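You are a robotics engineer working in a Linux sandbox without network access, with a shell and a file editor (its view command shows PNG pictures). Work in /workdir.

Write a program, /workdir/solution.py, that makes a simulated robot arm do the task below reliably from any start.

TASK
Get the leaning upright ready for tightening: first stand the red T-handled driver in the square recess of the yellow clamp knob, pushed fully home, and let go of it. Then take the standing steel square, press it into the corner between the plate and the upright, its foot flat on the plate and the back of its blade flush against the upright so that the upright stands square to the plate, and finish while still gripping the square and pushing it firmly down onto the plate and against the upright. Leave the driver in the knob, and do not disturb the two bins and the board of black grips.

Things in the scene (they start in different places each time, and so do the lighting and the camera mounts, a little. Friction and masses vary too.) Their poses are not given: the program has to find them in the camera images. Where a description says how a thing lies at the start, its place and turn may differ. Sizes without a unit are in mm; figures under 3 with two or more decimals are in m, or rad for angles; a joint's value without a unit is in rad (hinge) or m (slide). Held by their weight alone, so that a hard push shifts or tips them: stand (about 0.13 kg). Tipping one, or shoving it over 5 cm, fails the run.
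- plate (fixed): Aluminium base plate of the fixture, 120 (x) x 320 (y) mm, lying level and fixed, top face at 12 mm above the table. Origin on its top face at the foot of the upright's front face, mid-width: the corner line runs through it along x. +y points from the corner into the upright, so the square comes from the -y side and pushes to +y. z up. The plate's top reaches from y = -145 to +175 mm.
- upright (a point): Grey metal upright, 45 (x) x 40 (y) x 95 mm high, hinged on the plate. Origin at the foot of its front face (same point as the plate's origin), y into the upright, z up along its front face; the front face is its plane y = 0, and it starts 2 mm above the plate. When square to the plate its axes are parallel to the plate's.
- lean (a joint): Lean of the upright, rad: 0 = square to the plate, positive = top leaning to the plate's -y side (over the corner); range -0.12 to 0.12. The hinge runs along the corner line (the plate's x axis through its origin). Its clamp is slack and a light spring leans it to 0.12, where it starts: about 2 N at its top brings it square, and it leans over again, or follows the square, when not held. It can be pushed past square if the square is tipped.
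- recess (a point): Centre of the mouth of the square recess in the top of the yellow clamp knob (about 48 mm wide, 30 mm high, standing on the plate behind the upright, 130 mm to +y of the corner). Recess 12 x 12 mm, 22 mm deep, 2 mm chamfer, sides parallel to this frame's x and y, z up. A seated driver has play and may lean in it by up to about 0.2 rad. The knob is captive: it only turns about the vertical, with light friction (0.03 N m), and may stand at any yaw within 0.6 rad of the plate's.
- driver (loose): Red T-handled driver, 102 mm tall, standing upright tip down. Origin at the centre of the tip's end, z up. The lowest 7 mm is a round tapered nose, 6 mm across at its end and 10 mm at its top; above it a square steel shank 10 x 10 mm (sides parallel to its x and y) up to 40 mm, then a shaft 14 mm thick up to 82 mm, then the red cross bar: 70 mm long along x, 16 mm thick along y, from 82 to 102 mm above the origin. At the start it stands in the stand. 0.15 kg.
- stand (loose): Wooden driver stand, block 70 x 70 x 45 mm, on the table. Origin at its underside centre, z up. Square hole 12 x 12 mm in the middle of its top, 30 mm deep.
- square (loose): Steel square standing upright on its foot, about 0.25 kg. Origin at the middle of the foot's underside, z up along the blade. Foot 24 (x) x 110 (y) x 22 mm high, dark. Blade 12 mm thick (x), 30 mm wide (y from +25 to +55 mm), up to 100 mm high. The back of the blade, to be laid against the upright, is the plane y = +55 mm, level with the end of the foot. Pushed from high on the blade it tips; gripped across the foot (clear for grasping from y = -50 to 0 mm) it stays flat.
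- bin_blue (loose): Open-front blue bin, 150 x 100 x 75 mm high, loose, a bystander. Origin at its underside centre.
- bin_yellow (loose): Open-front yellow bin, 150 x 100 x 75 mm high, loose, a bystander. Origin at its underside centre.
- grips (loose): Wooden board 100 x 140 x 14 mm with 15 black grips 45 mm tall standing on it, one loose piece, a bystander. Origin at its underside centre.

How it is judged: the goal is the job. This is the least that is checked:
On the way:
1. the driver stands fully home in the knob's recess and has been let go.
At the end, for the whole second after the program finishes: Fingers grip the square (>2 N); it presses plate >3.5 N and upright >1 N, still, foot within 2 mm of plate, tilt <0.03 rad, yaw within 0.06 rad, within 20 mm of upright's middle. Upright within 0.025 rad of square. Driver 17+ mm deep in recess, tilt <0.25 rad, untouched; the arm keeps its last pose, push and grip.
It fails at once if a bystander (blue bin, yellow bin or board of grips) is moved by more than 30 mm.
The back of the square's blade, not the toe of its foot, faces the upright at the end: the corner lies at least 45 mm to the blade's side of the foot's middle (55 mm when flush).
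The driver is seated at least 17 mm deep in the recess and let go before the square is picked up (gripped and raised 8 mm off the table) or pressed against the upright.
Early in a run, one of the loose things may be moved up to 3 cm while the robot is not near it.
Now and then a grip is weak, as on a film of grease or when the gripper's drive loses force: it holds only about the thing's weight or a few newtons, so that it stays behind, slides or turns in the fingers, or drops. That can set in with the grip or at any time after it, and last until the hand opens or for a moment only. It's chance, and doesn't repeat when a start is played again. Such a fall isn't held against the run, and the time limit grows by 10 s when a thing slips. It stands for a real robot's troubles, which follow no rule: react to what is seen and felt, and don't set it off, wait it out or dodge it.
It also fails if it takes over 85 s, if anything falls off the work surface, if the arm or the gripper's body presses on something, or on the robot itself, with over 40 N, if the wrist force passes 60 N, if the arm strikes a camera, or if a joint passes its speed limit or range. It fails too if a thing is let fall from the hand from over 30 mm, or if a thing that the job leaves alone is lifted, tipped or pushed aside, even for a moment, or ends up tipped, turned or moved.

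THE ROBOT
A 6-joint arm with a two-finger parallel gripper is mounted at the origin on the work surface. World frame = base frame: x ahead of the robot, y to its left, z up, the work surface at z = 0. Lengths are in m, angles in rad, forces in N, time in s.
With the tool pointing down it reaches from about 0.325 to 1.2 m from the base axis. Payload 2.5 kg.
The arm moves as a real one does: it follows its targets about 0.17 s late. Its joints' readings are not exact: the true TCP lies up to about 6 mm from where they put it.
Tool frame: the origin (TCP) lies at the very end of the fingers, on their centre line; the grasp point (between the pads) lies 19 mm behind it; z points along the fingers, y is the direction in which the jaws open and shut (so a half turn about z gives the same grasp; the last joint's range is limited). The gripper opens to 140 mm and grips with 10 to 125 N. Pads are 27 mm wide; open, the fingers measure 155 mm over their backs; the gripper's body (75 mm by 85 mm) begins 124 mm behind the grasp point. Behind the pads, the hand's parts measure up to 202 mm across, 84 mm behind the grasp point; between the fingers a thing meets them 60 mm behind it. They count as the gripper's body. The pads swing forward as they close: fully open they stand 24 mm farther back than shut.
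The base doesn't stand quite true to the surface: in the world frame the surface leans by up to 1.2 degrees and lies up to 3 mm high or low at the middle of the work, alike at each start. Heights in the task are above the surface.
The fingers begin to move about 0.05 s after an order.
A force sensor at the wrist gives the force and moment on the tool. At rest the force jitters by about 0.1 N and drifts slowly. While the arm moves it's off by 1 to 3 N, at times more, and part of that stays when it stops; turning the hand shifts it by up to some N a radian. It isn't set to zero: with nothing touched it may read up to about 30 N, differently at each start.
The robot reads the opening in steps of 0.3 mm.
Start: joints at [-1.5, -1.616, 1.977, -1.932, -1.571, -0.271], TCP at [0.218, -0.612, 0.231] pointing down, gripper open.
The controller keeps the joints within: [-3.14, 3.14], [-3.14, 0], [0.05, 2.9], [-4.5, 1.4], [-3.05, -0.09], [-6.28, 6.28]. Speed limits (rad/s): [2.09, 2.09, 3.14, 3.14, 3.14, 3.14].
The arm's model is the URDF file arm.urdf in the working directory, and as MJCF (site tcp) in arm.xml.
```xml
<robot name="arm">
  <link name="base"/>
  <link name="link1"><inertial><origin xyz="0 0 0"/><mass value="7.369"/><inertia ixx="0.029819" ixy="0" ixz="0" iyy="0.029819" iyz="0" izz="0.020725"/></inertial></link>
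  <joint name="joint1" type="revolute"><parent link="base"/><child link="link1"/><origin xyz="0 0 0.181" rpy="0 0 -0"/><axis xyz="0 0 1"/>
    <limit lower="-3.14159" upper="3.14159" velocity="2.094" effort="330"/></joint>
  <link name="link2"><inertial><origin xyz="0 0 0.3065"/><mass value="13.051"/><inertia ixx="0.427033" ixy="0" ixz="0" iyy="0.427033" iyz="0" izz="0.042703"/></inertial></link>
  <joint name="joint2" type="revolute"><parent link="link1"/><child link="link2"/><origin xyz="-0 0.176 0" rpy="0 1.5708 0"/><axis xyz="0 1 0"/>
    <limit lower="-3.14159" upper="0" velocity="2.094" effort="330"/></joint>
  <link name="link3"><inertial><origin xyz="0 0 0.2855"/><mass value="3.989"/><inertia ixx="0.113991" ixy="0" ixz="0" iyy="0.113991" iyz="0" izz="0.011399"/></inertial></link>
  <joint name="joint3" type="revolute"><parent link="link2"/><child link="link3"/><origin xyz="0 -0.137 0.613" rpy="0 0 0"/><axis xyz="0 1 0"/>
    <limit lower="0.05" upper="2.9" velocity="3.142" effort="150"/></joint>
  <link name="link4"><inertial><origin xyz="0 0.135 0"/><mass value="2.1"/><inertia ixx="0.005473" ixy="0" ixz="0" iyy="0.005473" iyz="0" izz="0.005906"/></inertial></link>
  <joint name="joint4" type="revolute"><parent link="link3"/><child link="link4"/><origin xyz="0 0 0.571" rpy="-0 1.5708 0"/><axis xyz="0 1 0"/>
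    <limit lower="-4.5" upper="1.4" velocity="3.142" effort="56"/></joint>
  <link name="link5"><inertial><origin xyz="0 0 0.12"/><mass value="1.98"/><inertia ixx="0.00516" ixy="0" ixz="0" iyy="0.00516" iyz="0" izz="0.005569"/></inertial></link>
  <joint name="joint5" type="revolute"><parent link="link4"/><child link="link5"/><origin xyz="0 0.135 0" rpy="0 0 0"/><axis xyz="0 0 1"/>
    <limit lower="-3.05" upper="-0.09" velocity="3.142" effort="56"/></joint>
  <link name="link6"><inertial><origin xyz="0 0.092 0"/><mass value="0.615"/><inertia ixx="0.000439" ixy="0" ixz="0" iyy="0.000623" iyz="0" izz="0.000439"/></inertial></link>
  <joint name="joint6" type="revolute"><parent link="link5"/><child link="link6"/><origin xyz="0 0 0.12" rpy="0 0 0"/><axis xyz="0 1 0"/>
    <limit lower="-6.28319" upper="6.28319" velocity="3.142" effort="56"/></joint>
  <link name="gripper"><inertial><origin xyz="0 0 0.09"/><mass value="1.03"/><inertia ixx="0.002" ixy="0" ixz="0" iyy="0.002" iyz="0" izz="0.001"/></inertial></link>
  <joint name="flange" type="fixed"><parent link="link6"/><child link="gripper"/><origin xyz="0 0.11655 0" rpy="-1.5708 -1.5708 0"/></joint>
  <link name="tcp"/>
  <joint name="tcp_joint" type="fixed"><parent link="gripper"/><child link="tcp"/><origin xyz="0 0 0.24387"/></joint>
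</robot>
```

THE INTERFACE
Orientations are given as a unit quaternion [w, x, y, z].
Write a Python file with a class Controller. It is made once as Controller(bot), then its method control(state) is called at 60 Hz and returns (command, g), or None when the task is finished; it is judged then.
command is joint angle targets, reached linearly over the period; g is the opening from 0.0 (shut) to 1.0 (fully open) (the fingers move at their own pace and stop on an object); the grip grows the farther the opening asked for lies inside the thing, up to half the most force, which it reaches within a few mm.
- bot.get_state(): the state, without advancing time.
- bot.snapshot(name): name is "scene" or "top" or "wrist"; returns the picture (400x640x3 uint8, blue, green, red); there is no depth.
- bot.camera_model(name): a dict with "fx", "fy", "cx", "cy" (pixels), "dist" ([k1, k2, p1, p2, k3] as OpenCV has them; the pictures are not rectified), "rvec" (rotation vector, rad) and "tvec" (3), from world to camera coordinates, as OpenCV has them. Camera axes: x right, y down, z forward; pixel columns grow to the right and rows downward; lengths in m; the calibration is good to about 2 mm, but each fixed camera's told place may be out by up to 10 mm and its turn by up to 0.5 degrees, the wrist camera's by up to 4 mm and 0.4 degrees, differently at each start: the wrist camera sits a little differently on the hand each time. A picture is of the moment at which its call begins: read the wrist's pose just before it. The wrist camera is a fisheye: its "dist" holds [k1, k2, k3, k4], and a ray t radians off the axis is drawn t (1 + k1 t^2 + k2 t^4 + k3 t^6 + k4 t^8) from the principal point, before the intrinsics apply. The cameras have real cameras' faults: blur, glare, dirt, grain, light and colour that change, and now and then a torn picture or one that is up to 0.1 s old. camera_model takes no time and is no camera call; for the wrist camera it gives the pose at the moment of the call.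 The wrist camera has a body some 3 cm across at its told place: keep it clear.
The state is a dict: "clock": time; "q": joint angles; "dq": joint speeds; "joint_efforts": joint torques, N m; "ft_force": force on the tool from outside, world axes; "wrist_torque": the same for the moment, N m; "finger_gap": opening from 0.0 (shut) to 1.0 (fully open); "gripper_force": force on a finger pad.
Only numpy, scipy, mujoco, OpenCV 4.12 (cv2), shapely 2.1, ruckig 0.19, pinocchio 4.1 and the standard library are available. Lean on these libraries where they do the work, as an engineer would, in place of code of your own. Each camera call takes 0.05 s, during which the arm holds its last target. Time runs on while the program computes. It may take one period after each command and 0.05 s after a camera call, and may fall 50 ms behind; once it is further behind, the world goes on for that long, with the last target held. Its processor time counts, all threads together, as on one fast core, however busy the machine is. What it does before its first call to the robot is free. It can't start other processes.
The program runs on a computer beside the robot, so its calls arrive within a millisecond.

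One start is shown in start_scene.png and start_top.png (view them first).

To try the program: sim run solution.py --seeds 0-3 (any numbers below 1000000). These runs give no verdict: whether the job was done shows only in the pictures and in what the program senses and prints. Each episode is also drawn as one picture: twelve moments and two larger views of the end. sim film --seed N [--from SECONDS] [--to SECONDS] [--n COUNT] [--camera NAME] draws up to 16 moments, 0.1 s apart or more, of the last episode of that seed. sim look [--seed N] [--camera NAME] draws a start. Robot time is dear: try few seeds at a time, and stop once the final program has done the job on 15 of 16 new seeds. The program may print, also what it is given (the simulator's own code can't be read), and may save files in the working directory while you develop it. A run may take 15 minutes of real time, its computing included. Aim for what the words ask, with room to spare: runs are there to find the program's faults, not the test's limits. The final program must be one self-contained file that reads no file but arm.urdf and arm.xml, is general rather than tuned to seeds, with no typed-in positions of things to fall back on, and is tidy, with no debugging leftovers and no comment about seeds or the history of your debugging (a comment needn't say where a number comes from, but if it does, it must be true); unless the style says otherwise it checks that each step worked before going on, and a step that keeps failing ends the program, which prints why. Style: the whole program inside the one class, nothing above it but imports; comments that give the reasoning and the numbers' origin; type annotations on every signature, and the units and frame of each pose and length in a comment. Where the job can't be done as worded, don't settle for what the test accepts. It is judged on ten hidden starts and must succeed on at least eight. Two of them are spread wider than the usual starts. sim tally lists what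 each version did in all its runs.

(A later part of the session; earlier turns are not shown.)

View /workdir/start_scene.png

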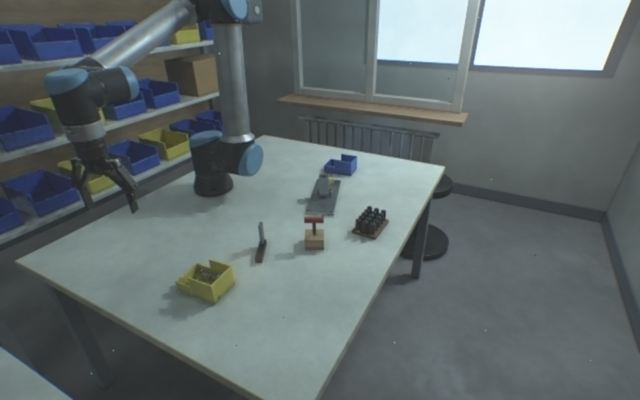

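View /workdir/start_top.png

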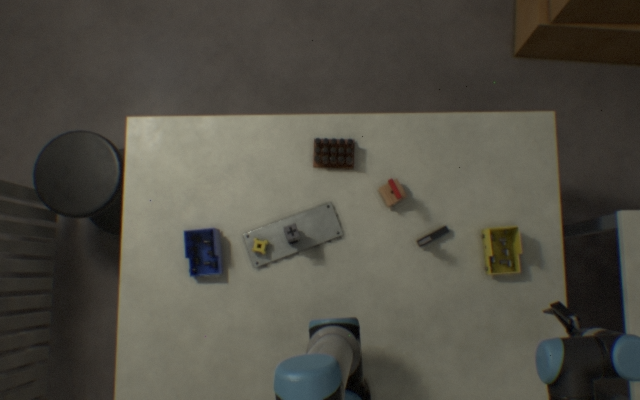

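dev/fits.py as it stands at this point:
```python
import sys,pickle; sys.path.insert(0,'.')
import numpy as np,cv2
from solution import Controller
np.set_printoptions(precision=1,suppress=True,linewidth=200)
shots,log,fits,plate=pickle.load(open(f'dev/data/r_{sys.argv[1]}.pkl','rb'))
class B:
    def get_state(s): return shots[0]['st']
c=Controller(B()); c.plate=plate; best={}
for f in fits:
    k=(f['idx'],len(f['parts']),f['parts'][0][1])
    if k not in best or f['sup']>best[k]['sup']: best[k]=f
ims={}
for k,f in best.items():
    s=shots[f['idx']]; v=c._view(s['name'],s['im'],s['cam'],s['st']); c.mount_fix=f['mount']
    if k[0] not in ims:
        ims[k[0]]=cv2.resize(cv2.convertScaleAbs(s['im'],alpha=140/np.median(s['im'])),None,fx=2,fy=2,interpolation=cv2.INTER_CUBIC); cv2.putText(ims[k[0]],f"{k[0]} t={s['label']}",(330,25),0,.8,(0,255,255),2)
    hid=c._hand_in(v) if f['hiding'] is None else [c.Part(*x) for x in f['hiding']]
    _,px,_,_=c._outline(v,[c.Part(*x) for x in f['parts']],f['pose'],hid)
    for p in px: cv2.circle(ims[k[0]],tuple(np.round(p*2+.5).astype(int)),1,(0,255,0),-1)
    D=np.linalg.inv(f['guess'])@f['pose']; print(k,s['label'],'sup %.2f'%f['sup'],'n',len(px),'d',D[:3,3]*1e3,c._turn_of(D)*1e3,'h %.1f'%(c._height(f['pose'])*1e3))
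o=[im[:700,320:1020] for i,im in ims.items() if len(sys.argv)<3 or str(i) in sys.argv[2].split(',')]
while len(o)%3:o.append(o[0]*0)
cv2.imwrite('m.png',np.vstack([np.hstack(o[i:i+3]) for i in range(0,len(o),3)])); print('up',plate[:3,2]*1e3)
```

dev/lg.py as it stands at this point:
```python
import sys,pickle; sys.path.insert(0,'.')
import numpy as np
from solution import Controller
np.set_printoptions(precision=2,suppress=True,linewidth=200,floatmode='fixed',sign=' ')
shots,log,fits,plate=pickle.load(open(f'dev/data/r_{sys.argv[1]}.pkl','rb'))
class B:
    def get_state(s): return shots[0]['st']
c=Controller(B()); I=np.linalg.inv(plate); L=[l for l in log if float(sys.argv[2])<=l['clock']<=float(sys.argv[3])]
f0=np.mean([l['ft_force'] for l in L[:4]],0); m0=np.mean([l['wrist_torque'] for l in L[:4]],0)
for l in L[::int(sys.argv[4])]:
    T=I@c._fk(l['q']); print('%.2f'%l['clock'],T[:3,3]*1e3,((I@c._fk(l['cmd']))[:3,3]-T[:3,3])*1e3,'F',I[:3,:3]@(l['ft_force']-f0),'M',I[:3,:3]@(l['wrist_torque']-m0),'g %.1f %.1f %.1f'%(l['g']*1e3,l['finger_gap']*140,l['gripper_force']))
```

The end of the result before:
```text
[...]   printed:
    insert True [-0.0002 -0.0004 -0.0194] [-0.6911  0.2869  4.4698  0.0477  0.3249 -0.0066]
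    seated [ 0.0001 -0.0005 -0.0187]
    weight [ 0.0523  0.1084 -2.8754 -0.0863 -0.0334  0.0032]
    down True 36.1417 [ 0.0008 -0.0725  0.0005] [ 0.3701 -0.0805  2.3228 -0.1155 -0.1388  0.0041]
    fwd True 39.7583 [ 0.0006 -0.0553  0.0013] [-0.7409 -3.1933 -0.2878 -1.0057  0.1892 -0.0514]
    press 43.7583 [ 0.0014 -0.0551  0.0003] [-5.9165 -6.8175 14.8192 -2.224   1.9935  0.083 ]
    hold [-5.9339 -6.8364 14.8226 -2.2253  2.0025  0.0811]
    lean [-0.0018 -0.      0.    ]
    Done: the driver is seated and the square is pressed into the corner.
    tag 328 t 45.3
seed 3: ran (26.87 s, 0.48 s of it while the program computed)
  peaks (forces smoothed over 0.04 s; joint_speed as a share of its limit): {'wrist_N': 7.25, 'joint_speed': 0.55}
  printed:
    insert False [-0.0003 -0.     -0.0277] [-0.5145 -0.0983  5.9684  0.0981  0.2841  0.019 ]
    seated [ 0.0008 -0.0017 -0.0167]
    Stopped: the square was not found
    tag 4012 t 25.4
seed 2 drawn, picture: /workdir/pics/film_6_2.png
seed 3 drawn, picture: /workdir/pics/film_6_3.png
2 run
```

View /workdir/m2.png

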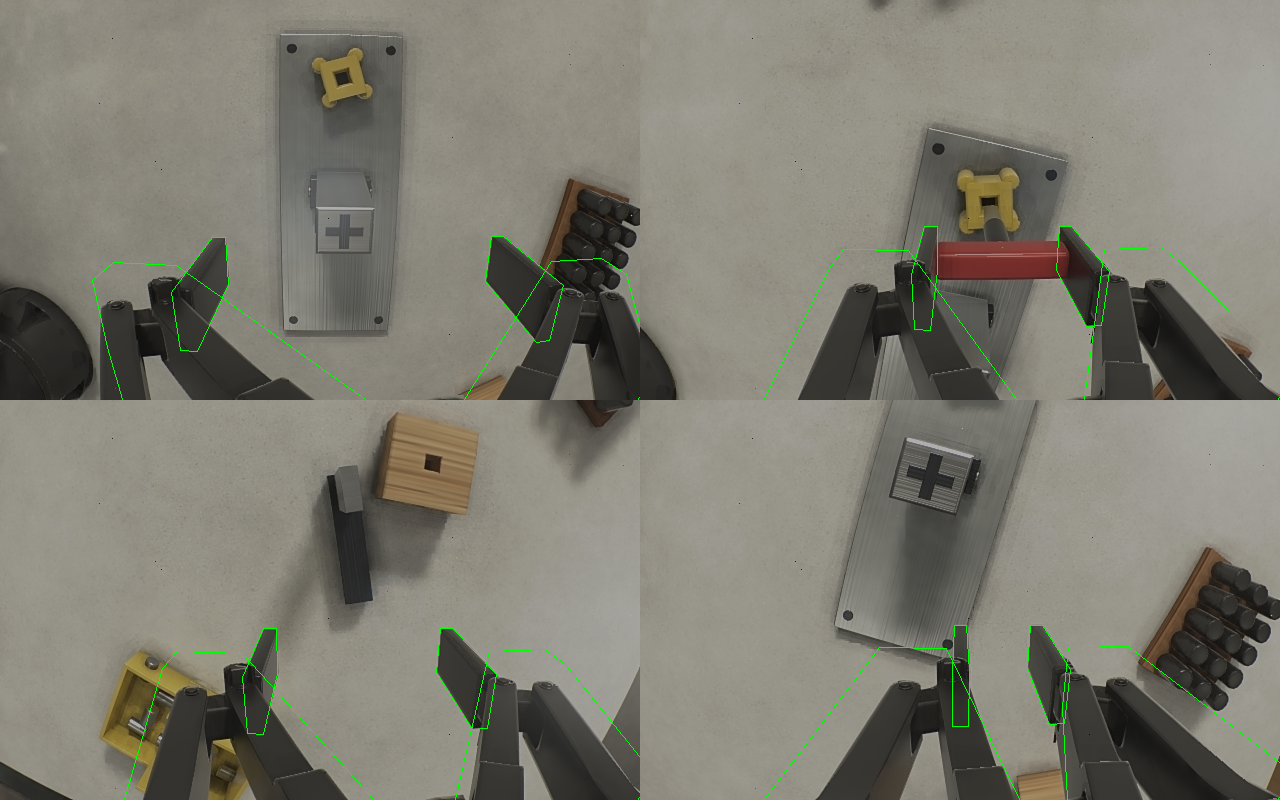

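```bash
cd /workdir; python3 dev/fits.py 4012; cp m.png m2.png; python3 dev/lg.py 4012 13.5 19.5 10;  python3 dev/fits.py 328 9,10,11,12,13,14; python3 dev/lg.py 328 34.5 44 12
```

View /workdir/m.png

View /workdir/m2.png

View /workdir/pics/film_6_2.png

```text
(1, 4, 'dark') 0.1 sup 0.97 n 120 d [-0.6 -0.5 -4.7] [ 0.4 -0.  -1.5] h 249.3
(2, 4, 'dark') 2.9 sup 0.80 n 119 d [-0.6 -0.2  0.5] [-0.6  0.1  2.4] h 202.3
(2, 6, 'dark') 2.9 sup 1.00 n 87 d [-0.4  1.  -3. ] [16.7 -0.5 -2.4] h 12.0
(2, 5, 'yellow') 2.9 sup 0.88 n 65 d [-0.   0.2 -0. ] [-0.   0.  94.4] h 42.0
(3, 1, 'red') 5.0 sup 0.77 n 84 d [ 0.9  0.7 -0.1] [-0.  -0.  24.9] h 14.9
(3, 1, 'wood') 5.0 sup 0.88 n 95 d [-3.1  5.3 -0.3] [-0.  0. 12.] h -0.4
(4, 3, 'red') 8.0 sup 0.80 n 112 d [ 0.5 -6.4  0.3] [-64.3  -2.4   2.6] h 15.0
(5, 3, 'red') 10.7 sup 0.79 n 110 d [-0.4 -2.1  0.1] [-21.3   2.6   2. ] h 124.5
(6, 3, 'red') 14.1 sup 0.68 n 111 d [-0.2 -0.5  0.1] [-5.6  0.8  1.8] h 54.0
(6, 11, 'dark') 14.1 sup 0.89 n 95 d [0.8 0.8 0.5] [ 0.  0. -0.] h 12.5
(7, 3, 'red') 19.8 sup 0.81 n 120 d [ 0.8 -6.8  0.6] [-86.9  -3.3  -0.3] h 15.3
(8, 1, 'red') 21.3 sup 0.89 n 92 d [ 0.8 -1.7  5.3] [-0.  -0.  -3.4] h 25.8
(9, 3, 'dark') 23.6 sup 0.39 n 167 d [-0.2 -3.2  0.4] [  -0.   -0. -203.] h 0.4
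(10, 3, 'dark') 25.4 sup 0.39 n 147 d [ 2.1 -2.3  0.2] [ 0.  -0.  70.6] h 0.2
up [  0.5 -16.7 999.9]
13.51 [   0.10  130.40  132.62] [  0.04  -0.00 -14.81] F [ 0.56  0.49  0.42] M [ 0.00  0.00  0.00] g 61.8 68.6 37.5
13.68 [ -0.16 130.41 119.08] [ 0.30 -0.02 -3.77] F [ 0.02  0.05  0.76] M [-0.00  0.01  0.01] g 61.8 68.6 37.5
13.84 [ -0.11 130.43 115.62] [ 0.25 -0.04 -0.30] F [ 0.05  0.10  1.39] M [ 0.00 -0.01  0.00] g 61.8 68.6 37.5
14.01 [ -0.01 130.43 115.22] [ 0.15 -0.04  0.09] F [ 0.06  0.20  1.58] M [ 0.01  0.01  0.01] g 61.8 68.6 37.5
14.32 [   0.02  130.43  115.20] [ 0.15  0.00 -0.21] F [ 0.03  0.23  1.58] M [-0.01  0.01 -0.00] g 61.8 68.6 37.5
14.49 [   0.14  130.50  114.35] [ 0.40  0.37 -3.14] F [ 0.24  0.32  1.77] M [-0.00  0.01 -0.00] g 61.8 68.6 37.5
14.66 [   0.40  130.91  110.91] [ 0.37  0.25 -2.15] F [-0.04  0.09  1.28] M [ 0.02  0.00 -0.01] g 61.8 68.6 37.5
14.82 [   0.58  131.16  108.96] [ 0.19  0.00 -0.23] F [ 0.03  0.26  1.46] M [ 0.02  0.01 -0.01] g 61.8 68.6 37.5
14.99 [   0.64  131.16  108.66] [ 0.13 -0.00  0.07] F [ 0.12  0.15  1.50] M [ 0.02  0.00 -0.01] g 61.8 68.6 37.5
15.16 [   0.64  131.17  108.50] [ 0.13 -0.01 -0.73] F [ 0.12  0.13  1.77] M [ 0.02 -0.00  0.01] g 61.8 68.6 37.5
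15.32 [   0.66  131.19  107.55] [ 0.12 -0.03 -1.12] F [-0.00  0.23  1.64] M [ 0.01  0.01  0.01] g 61.8 68.6 37.5
15.49 [   0.67  131.17  106.30] [ 0.10 -0.01 -1.19] F [ 0.14  0.06  1.44] M [ 0.00 -0.00  0.01] g 61.8 68.6 37.5
15.66 [   0.67  131.18  104.94] [ 0.11 -0.02 -1.17] F [ 0.42  0.10  1.75] M [ 0.02  0.00  0.01] g 61.8 68.6 37.5
15.82 [   0.62  131.18  103.60] [ 0.15 -0.02 -1.16] F [ 0.35 -0.02  1.54] M [ 0.01  0.01  0.00] g 61.8 68.6 37.5
15.99 [   0.63  131.18  102.23] [ 0.15 -0.01 -1.13] F [ 0.31 -0.02  1.43] M [ 0.02 -0.01  0.00] g 61.8 68.6 37.5
16.16 [   0.64  131.17  100.95] [ 0.13 -0.01 -1.18] F [ 0.12  0.24  1.39] M [ 0.02 -0.01 -0.00] g 61.8 68.6 37.5
16.32 [   0.63  131.19   99.60] [ 0.14 -0.03 -1.17] F [ 0.04  0.12  1.61] M [ 0.02 -0.00  0.00] g 61.8 68.6 37.5
16.49 [   0.64  131.20   98.26] [ 0.13 -0.04 -1.16] F [ 0.03  0.11  1.51] M [ 0.01 -0.00 -0.00] g 61.8 68.6 37.5
16.66 [   0.62  131.19   96.91] [ 0.15 -0.03 -1.14] F [ 0.00  0.18  1.61] M [ 0.02  0.01 -0.00] g 61.8 68.6 37.5
16.82 [   0.63  131.17   95.59] [ 0.14 -0.00 -1.16] F [ 0.11  0.11  1.26] M [ 0.02  0.01  0.01] g 61.8 68.6 37.5
16.99 [   0.66  131.19   94.26] [ 0.11 -0.02 -1.16] F [ 0.12  0.18  1.54] M [ 0.02  0.00  0.00] g 61.8 68.6 37.5
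17.16 [   0.66  131.17   92.95] [ 0.11 -0.01 -1.18] F [ 0.31  0.34  1.43] M [ 0.01  0.00 -0.00] g 61.8 68.6 37.5
17.32 [   0.64  131.18   91.59] [ 0.13 -0.02 -1.16] F [ 0.38  0.03  1.52] M [ 0.02 -0.01 -0.00] g 61.8 68.6 37.5
17.49 [   0.64  131.16   90.24] [ 0.13 -0.00 -1.13] F [ 0.18  0.35  1.39] M [ 0.03 -0.00  0.00] g 61.8 68.6 37.5
17.66 [   0.68  131.16   88.96] [ 0.09 -0.00 -1.19] F [ 0.21 -0.03  1.55] M [ 0.02  0.01  0.01] g 61.8 68.6 37.5
17.82 [   0.63  131.16   87.60] [ 0.15  0.00 -1.17] F [ 0.11  0.50  1.31] M [ 0.02 -0.01  0.01] g 61.8 68.6 37.5
17.99 [   0.65  131.16   86.26] [ 0.12  0.00 -1.15] F [ 0.31  0.29  1.55] M [ 0.01 -0.00 -0.00] g 61.8 68.6 37.5
18.16 [   0.67  131.20   84.96] [ 0.10 -0.04 -1.19] F [ 0.26 -0.16  1.72] M [ 0.01 -0.00 -0.00] g 61.8 68.6 37.5
18.32 [   0.64  131.21   83.58] [ 0.13 -0.05 -1.14] F [ 0.44  0.24  1.82] M [ 0.02 -0.00 -0.00] g 61.8 68.6 37.5
18.49 [   0.63  131.17   82.23] [ 0.14 -0.01 -1.13] F [ 0.39 -0.04  1.68] M [ 0.01  0.01 -0.00] g 61.8 68.6 37.5
18.66 [   0.87  131.17   81.15] [-0.10 -0.00 -1.38] F [-0.14  0.27  6.87] M [ 0.07  0.18 -0.00] g 61.8 68.6 37.5
18.82 [   0.99  131.15   79.96] [-0.22  0.01 -1.53] F [-0.42  0.25  7.24] M [ 0.13  0.29  0.01] g 61.8 68.6 37.5
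18.99 [   1.08  131.17   78.68] [-0.31 -0.00 -1.58] F [-0.31  0.28  7.27] M [ 0.11  0.27  0.01] g 61.8 68.6 37.5
19.16 [   1.03  131.12   77.31] [-0.27  0.05 -1.54] F [-0.37  0.25  6.98] M [ 0.12  0.27  0.01] g 61.8 68.6 37.5
19.32 [   1.04  131.13   76.24] [-0.28  0.04 -0.51] F [-0.39  0.17  7.31] M [ 0.12  0.25  0.01] g 61.8 68.6 37.5
19.49 [   1.06  131.13   76.05] [-0.31  0.04 -0.31] F [-0.57  0.13  7.54] M [ 0.12  0.27  0.01] g 61.8 68.9 37.5
(1, 4, 'dark') 0.1 sup 1.00 n 118 d [-3.7  0.3 -2.2] [-0.7 -0.   2.5] h 247.4
(2, 4, 'dark') 3.0 sup 0.96 n 117 d [-0.2 -0.1  0.5] [-0.1  0.   0.4] h 200.8
(2, 6, 'dark') 3.0 sup 1.00 n 83 d [ 0.9  0.  -1.7] [16.6 -1.8  1.7] h 12.0
(2, 5, 'yellow') 3.0 sup 0.83 n 64 d [0.1 0.2 0. ] [  -0.    -0.  -259.2] h 42.0
(3, 1, 'red') 5.1 sup 0.90 n 83 d [0.8 0.5 1.1] [  0.   -0.  -58.6] h 16.1
(3, 1, 'wood') 5.1 sup 0.68 n 93 d [-2.9 -3.5 -0.4] [ 0.  -0.   4.1] h 0.7
(4, 3, 'red') 8.2 sup 0.85 n 115 d [ 0.5 -3.  -0.1] [-28.6  -1.5   0.8] h 16.2
(5, 3, 'red') 10.8 sup 0.94 n 112 d [-0.1  1.1 -0. ] [17.   0.9  0.3] h 125.6
(6, 3, 'red') 14.1 sup 0.91 n 115 d [ 0.2 -0.7  0. ] [-7.9  1.  -0.3] h 53.9
(6, 11, 'dark') 14.1 sup 0.90 n 90 d [-0.2  1.1 -0. ] [ 0. -0.  0.] h 12.0
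(7, 3, 'red') 18.7 sup 0.85 n 114 d [0.3 0.7 0.1] [ 7.6 -3.   0.8] h 22.6
(8, 1, 'red') 20.2 sup 0.93 n 89 d [ 0.1 -0.5  3.3] [ 0.  -0.   3.5] h 23.3
(9, 3, 'dark') 21.9 sup 0.28 n 95 d [1.7 1.8 0.3] [-0.   0.  -8.7] h 0.3
(10, 3, 'dark') 24.7 sup 0.97 n 150 d [-2.3  9.2 -0.5] [ 0.  -0.  42.3] h -0.5
(11, 3, 'dark') 26.7 sup 0.91 n 228 d [ 0.3 -0.1 -1.1] [-0.   0.   0.7] h -1.6
(12, 3, 'dark') 29.6 sup 0.84 n 207 d [ 0.7 -0.4 -0.2] [-2.9 -6.4 -6.9] h -1.7
(13, 3, 'dark') 31.1 sup 0.92 n 206 d [ 0.7 -0.3 -0.2] [-3.9 -6.3 -6.7] h 67.7
(14, 3, 'dark') 34.3 sup 0.77 n 202 d [ 0.7 -0.4  0.3] [-8.  -7.5 -5.2] h 18.2
(14, 2, 'dark') 34.3 sup 1.00 n 117 d [-0.8 -0.5 -0. ] [ 0. -0.  0.] h 12.0
(15, 3, 'dark') 45.3 sup 0.84 n 202 d [ 0.5 -1.2 -0. ] [-13.1  -4.5  -4.5] h 12.3
(15, 2, 'dark') 45.3 sup 0.98 n 132 d [0. 0. 0.] [-1.8 -0.   0. ] h 12.0
up [ -6.4 -15.4 999.9]
34.51 [ -0.12 -93.29  10.16] [ 0.23 -0.02  0.01] F [-0.01  0.08  0.01] M [-0.00  0.00 -0.00] g 15.3 21.1 61.0
34.71 [ -0.12 -93.27   9.75] [ 0.23 -0.04 -0.58] F [-0.09 -0.12 -0.08] M [-0.01  0.01 -0.01] g 15.3 21.1 61.0
34.91 [ -0.12 -93.27   8.80] [ 0.23 -0.04 -0.63] F [-0.11 -0.16 -0.17] M [-0.01  0.01 -0.01] g 15.3 21.1 61.0
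35.11 [ -0.12 -93.28   7.79] [ 0.23 -0.03 -0.62] F [-0.07 -0.02 -0.19] M [-0.00 -0.01 -0.01] g 15.3 21.1 61.0
35.31 [ -0.12 -93.28   6.81] [ 0.23 -0.03 -0.64] F [ 0.03 -0.05  0.08] M [-0.00 -0.01  0.00] g 15.3 21.1 61.0
35.51 [ -0.15 -93.29   5.80] [ 0.26 -0.02 -0.63] F [-0.20 -0.05 -0.06] M [-0.01  0.01 -0.00] g 15.3 21.1 61.0
35.71 [ -0.17 -93.30   4.77] [ 0.29 -0.01 -0.60] F [-0.48  0.30  1.76] M [ 0.05  0.13  0.00] g 15.3 21.1 61.2
35.91 [  0.27 -93.35   4.76] [-0.16  0.04  0.01] F [ 0.39  0.16  2.71] M [-0.07 -0.20  0.00] g 15.3 21.1 61.3
36.11 [  0.14 -93.35   4.77] [-0.03  0.05  0.01] F [ 0.23  0.17  2.20] M [-0.08 -0.15  0.00] g 15.3 21.1 61.2
36.31 [  0.07 -93.32   4.78] [ 0.05  0.01  0.54] F [ 0.22  0.04  1.32] M [-0.07 -0.11  0.01] g 15.3 21.1 61.1
36.51 [ -0.09 -93.29   5.33] [ 0.22 -0.03  0.44] F [-0.19 -0.02  0.02] M [-0.01  0.00 -0.00] g 15.3 21.1 61.0
36.71 [ -0.09 -93.31   5.57] [ 0.23  0.27  0.20] F [-0.17 -0.14  0.05] M [-0.00  0.00 -0.01] g 15.3 21.1 61.0
36.91 [ -0.15 -92.67   5.58] [ 0.28  1.03  0.19] F [-0.03 -0.22 -0.02] M [-0.01  0.00 -0.01] g 15.3 21.1 61.0
37.11 [ -0.12 -91.35   5.58] [ 0.26  1.11  0.19] F [ 0.12 -0.01 -0.05] M [-0.01  0.00 -0.00] g 15.3 21.1 61.0
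37.31 [ -0.07 -89.94   5.62] [ 0.21  1.10  0.14] F [ 0.03  0.19 -0.01] M [-0.01 -0.00 -0.02] g 15.3 21.1 61.0
37.51 [ -0.13 -88.55   5.57] [ 0.26  1.11  0.19] F [-0.11  0.06 -0.01] M [-0.00 -0.00  0.00] g 15.3 21.1 61.0
37.71 [ -0.11 -87.16   5.61] [ 0.24  1.12  0.16] F [-0.09 -0.74  0.08] M [-0.20  0.00 -0.01] g 15.3 21.1 61.0
37.91 [ -0.10 -85.79   5.60] [ 0.23  1.15  0.17] F [-0.17 -0.82  0.41] M [-0.19 -0.01  0.00] g 15.3 21.1 61.0
38.11 [ -0.07 -84.39   5.63] [ 0.20  1.15  0.14] F [ 0.09 -1.14  0.08] M [-0.21 -0.00 -0.00] g 15.3 21.1 61.0
38.31 [ -0.10 -82.98   5.61] [ 0.24  1.14  0.16] F [-0.24 -1.11  0.09] M [-0.23  0.00 -0.00] g 15.3 21.1 61.0
38.51 [ -0.10 -81.59   5.59] [ 0.24  1.15  0.17] F [-0.04 -1.02 -0.07] M [-0.23 -0.01 -0.01] g 15.3 21.1 61.0
38.71 [ -0.10 -80.18   5.62] [ 0.23  1.14  0.15] F [-0.19 -1.13  0.12] M [-0.26 -0.01  0.00] g 15.3 21.1 61.0
38.91 [ -0.03 -78.81   5.65] [ 0.17  1.17  0.12] F [-0.16 -0.97  0.14] M [-0.26 -0.00 -0.01] g 15.3 21.1 61.0
39.11 [ -0.07 -77.41   5.63] [ 0.20  1.17  0.14] F [-0.01 -1.11  0.03] M [-0.27  0.00 -0.01] g 15.3 21.1 61.0
39.31 [ -0.05 -76.04   5.64] [ 0.18  1.20  0.13] F [-0.51 -3.91  0.69] M [-1.26  0.10 -0.02] g 15.3 21.1 61.0
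39.51 [ -0.05 -76.04   5.64] [ 0.18  0.12  0.12] F [-0.12 -5.55  0.30] M [-1.80  0.06 -0.03] g 15.3 21.1 61.1
39.71 [ -0.05 -76.11   5.64] [ 0.18  0.19  0.13] F [ 0.23 -3.14 -0.24] M [-1.00 -0.10 -0.05] g 15.3 21.1 61.0
39.91 [ -0.04 -76.11   5.60] [ 0.18  0.26 -0.06] F [-0.06 -3.55  0.11] M [-1.06 -0.04 -0.04] g 15.3 21.1 61.0
40.11 [ -0.03 -76.01   5.36] [ 0.17  0.25 -0.11] F [-0.24 -3.81  0.57] M [-1.17  0.04 -0.03] g 15.3 21.1 61.1
40.31 [  0.03 -76.02   5.12] [ 0.11  0.33 -0.16] F [-0.04 -4.62  0.71] M [-1.45  0.03 -0.03] g 15.3 21.1 61.1
40.51 [  0.08 -76.02   4.86] [ 0.06  0.39 -0.18] F [-0.16 -5.47  0.85] M [-1.71  0.02 -0.04] g 15.3 21.1 61.1
40.71 [  0.20 -75.99   4.71] [-0.06  0.42 -0.27] F [-2.23 -5.28  6.90] M [-1.80  0.71  0.02] g 15.3 21.1 61.7
40.91 [  0.45 -75.93   4.68] [-0.31  0.41 -0.38] F [-2.61 -5.65  9.83] M [-1.96  0.86  0.03] g 15.3 21.1 61.9
41.11 [  0.53 -75.95   4.60] [-0.40  0.47 -0.39] F [-2.77 -6.14 11.59] M [-2.09  0.95  0.03] g 15.3 21.1 62.2
41.31 [  0.66 -75.94   4.63] [-0.53  0.49 -0.47] F [-3.08 -6.51 13.05] M [-2.21  1.06  0.04] g 15.3 21.1 62.3
41.51 [  0.68 -75.91   4.60] [-0.55  0.50 -0.47] F [-3.17 -6.75 13.86] M [-2.32  1.13  0.05] g 15.3 21.1 62.4
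41.71 [  0.77 -75.92   4.64] [-0.64  0.52 -0.53] F [-3.53 -7.04 14.64] M [-2.42  1.22  0.05] g 15.3 21.1 62.4
41.91 [  0.78 -75.93   4.63] [-0.64  0.54 -0.52] F [-3.69 -7.38 14.96] M [-2.49  1.28  0.06] g 15.3 21.1 62.5
42.11 [  0.76 -75.94   4.60] [-0.63  0.57 -0.49] F [-3.67 -7.45 14.77] M [-2.55  1.28  0.06] g 15.3 21.1 62.5
42.31 [  0.78 -75.90   4.65] [-0.65  0.54 -0.54] F [-3.79 -7.52 14.98] M [-2.59  1.29  0.06] g 15.3 21.1 62.5
42.51 [  0.79 -75.93   4.63] [-0.65  0.57 -0.52] F [-3.68 -7.71 15.00] M [-2.62  1.29  0.07] g 15.3 21.1 62.5
42.71 [  0.73 -75.90   4.59] [-0.59  0.55 -0.48] F [-3.70 -7.86 15.00] M [-2.64  1.30  0.06] g 15.3 21.1 62.5
42.91 [  0.79 -75.92   4.64] [-0.65  0.57 -0.54] F [-3.77 -7.74 15.05] M [-2.66  1.30  0.07] g 15.3 21.1 62.5
43.11 [  0.75 -75.91   4.62] [-0.61  0.56 -0.51] F [-3.85 -7.86 14.86] M [-2.68  1.29  0.06] g 15.3 21.1 62.5
43.31 [  0.75 -75.93   4.61] [-0.61  0.59 -0.50] F [-3.72 -7.90 14.84] M [-2.69  1.30  0.07] g 15.3 21.1 62.5
43.51 [  0.78 -75.90   4.63] [-0.65  0.56 -0.53] F [-3.60 -7.96 14.89] M [-2.69  1.30  0.07] g 15.3 21.1 62.5
43.71 [  0.78 -75.92   4.63] [-0.64  0.58 -0.52] F [-3.71 -7.96 14.90] M [-2.70  1.29  0.06] g 15.3 21.1 62.5
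43.91 [  0.76 -75.89   4.61] [-0.63  0.56 -0.50] F [-3.74 -7.90 14.83] M [-2.71  1.29  0.06] g 15.3 21.1 62.5
```

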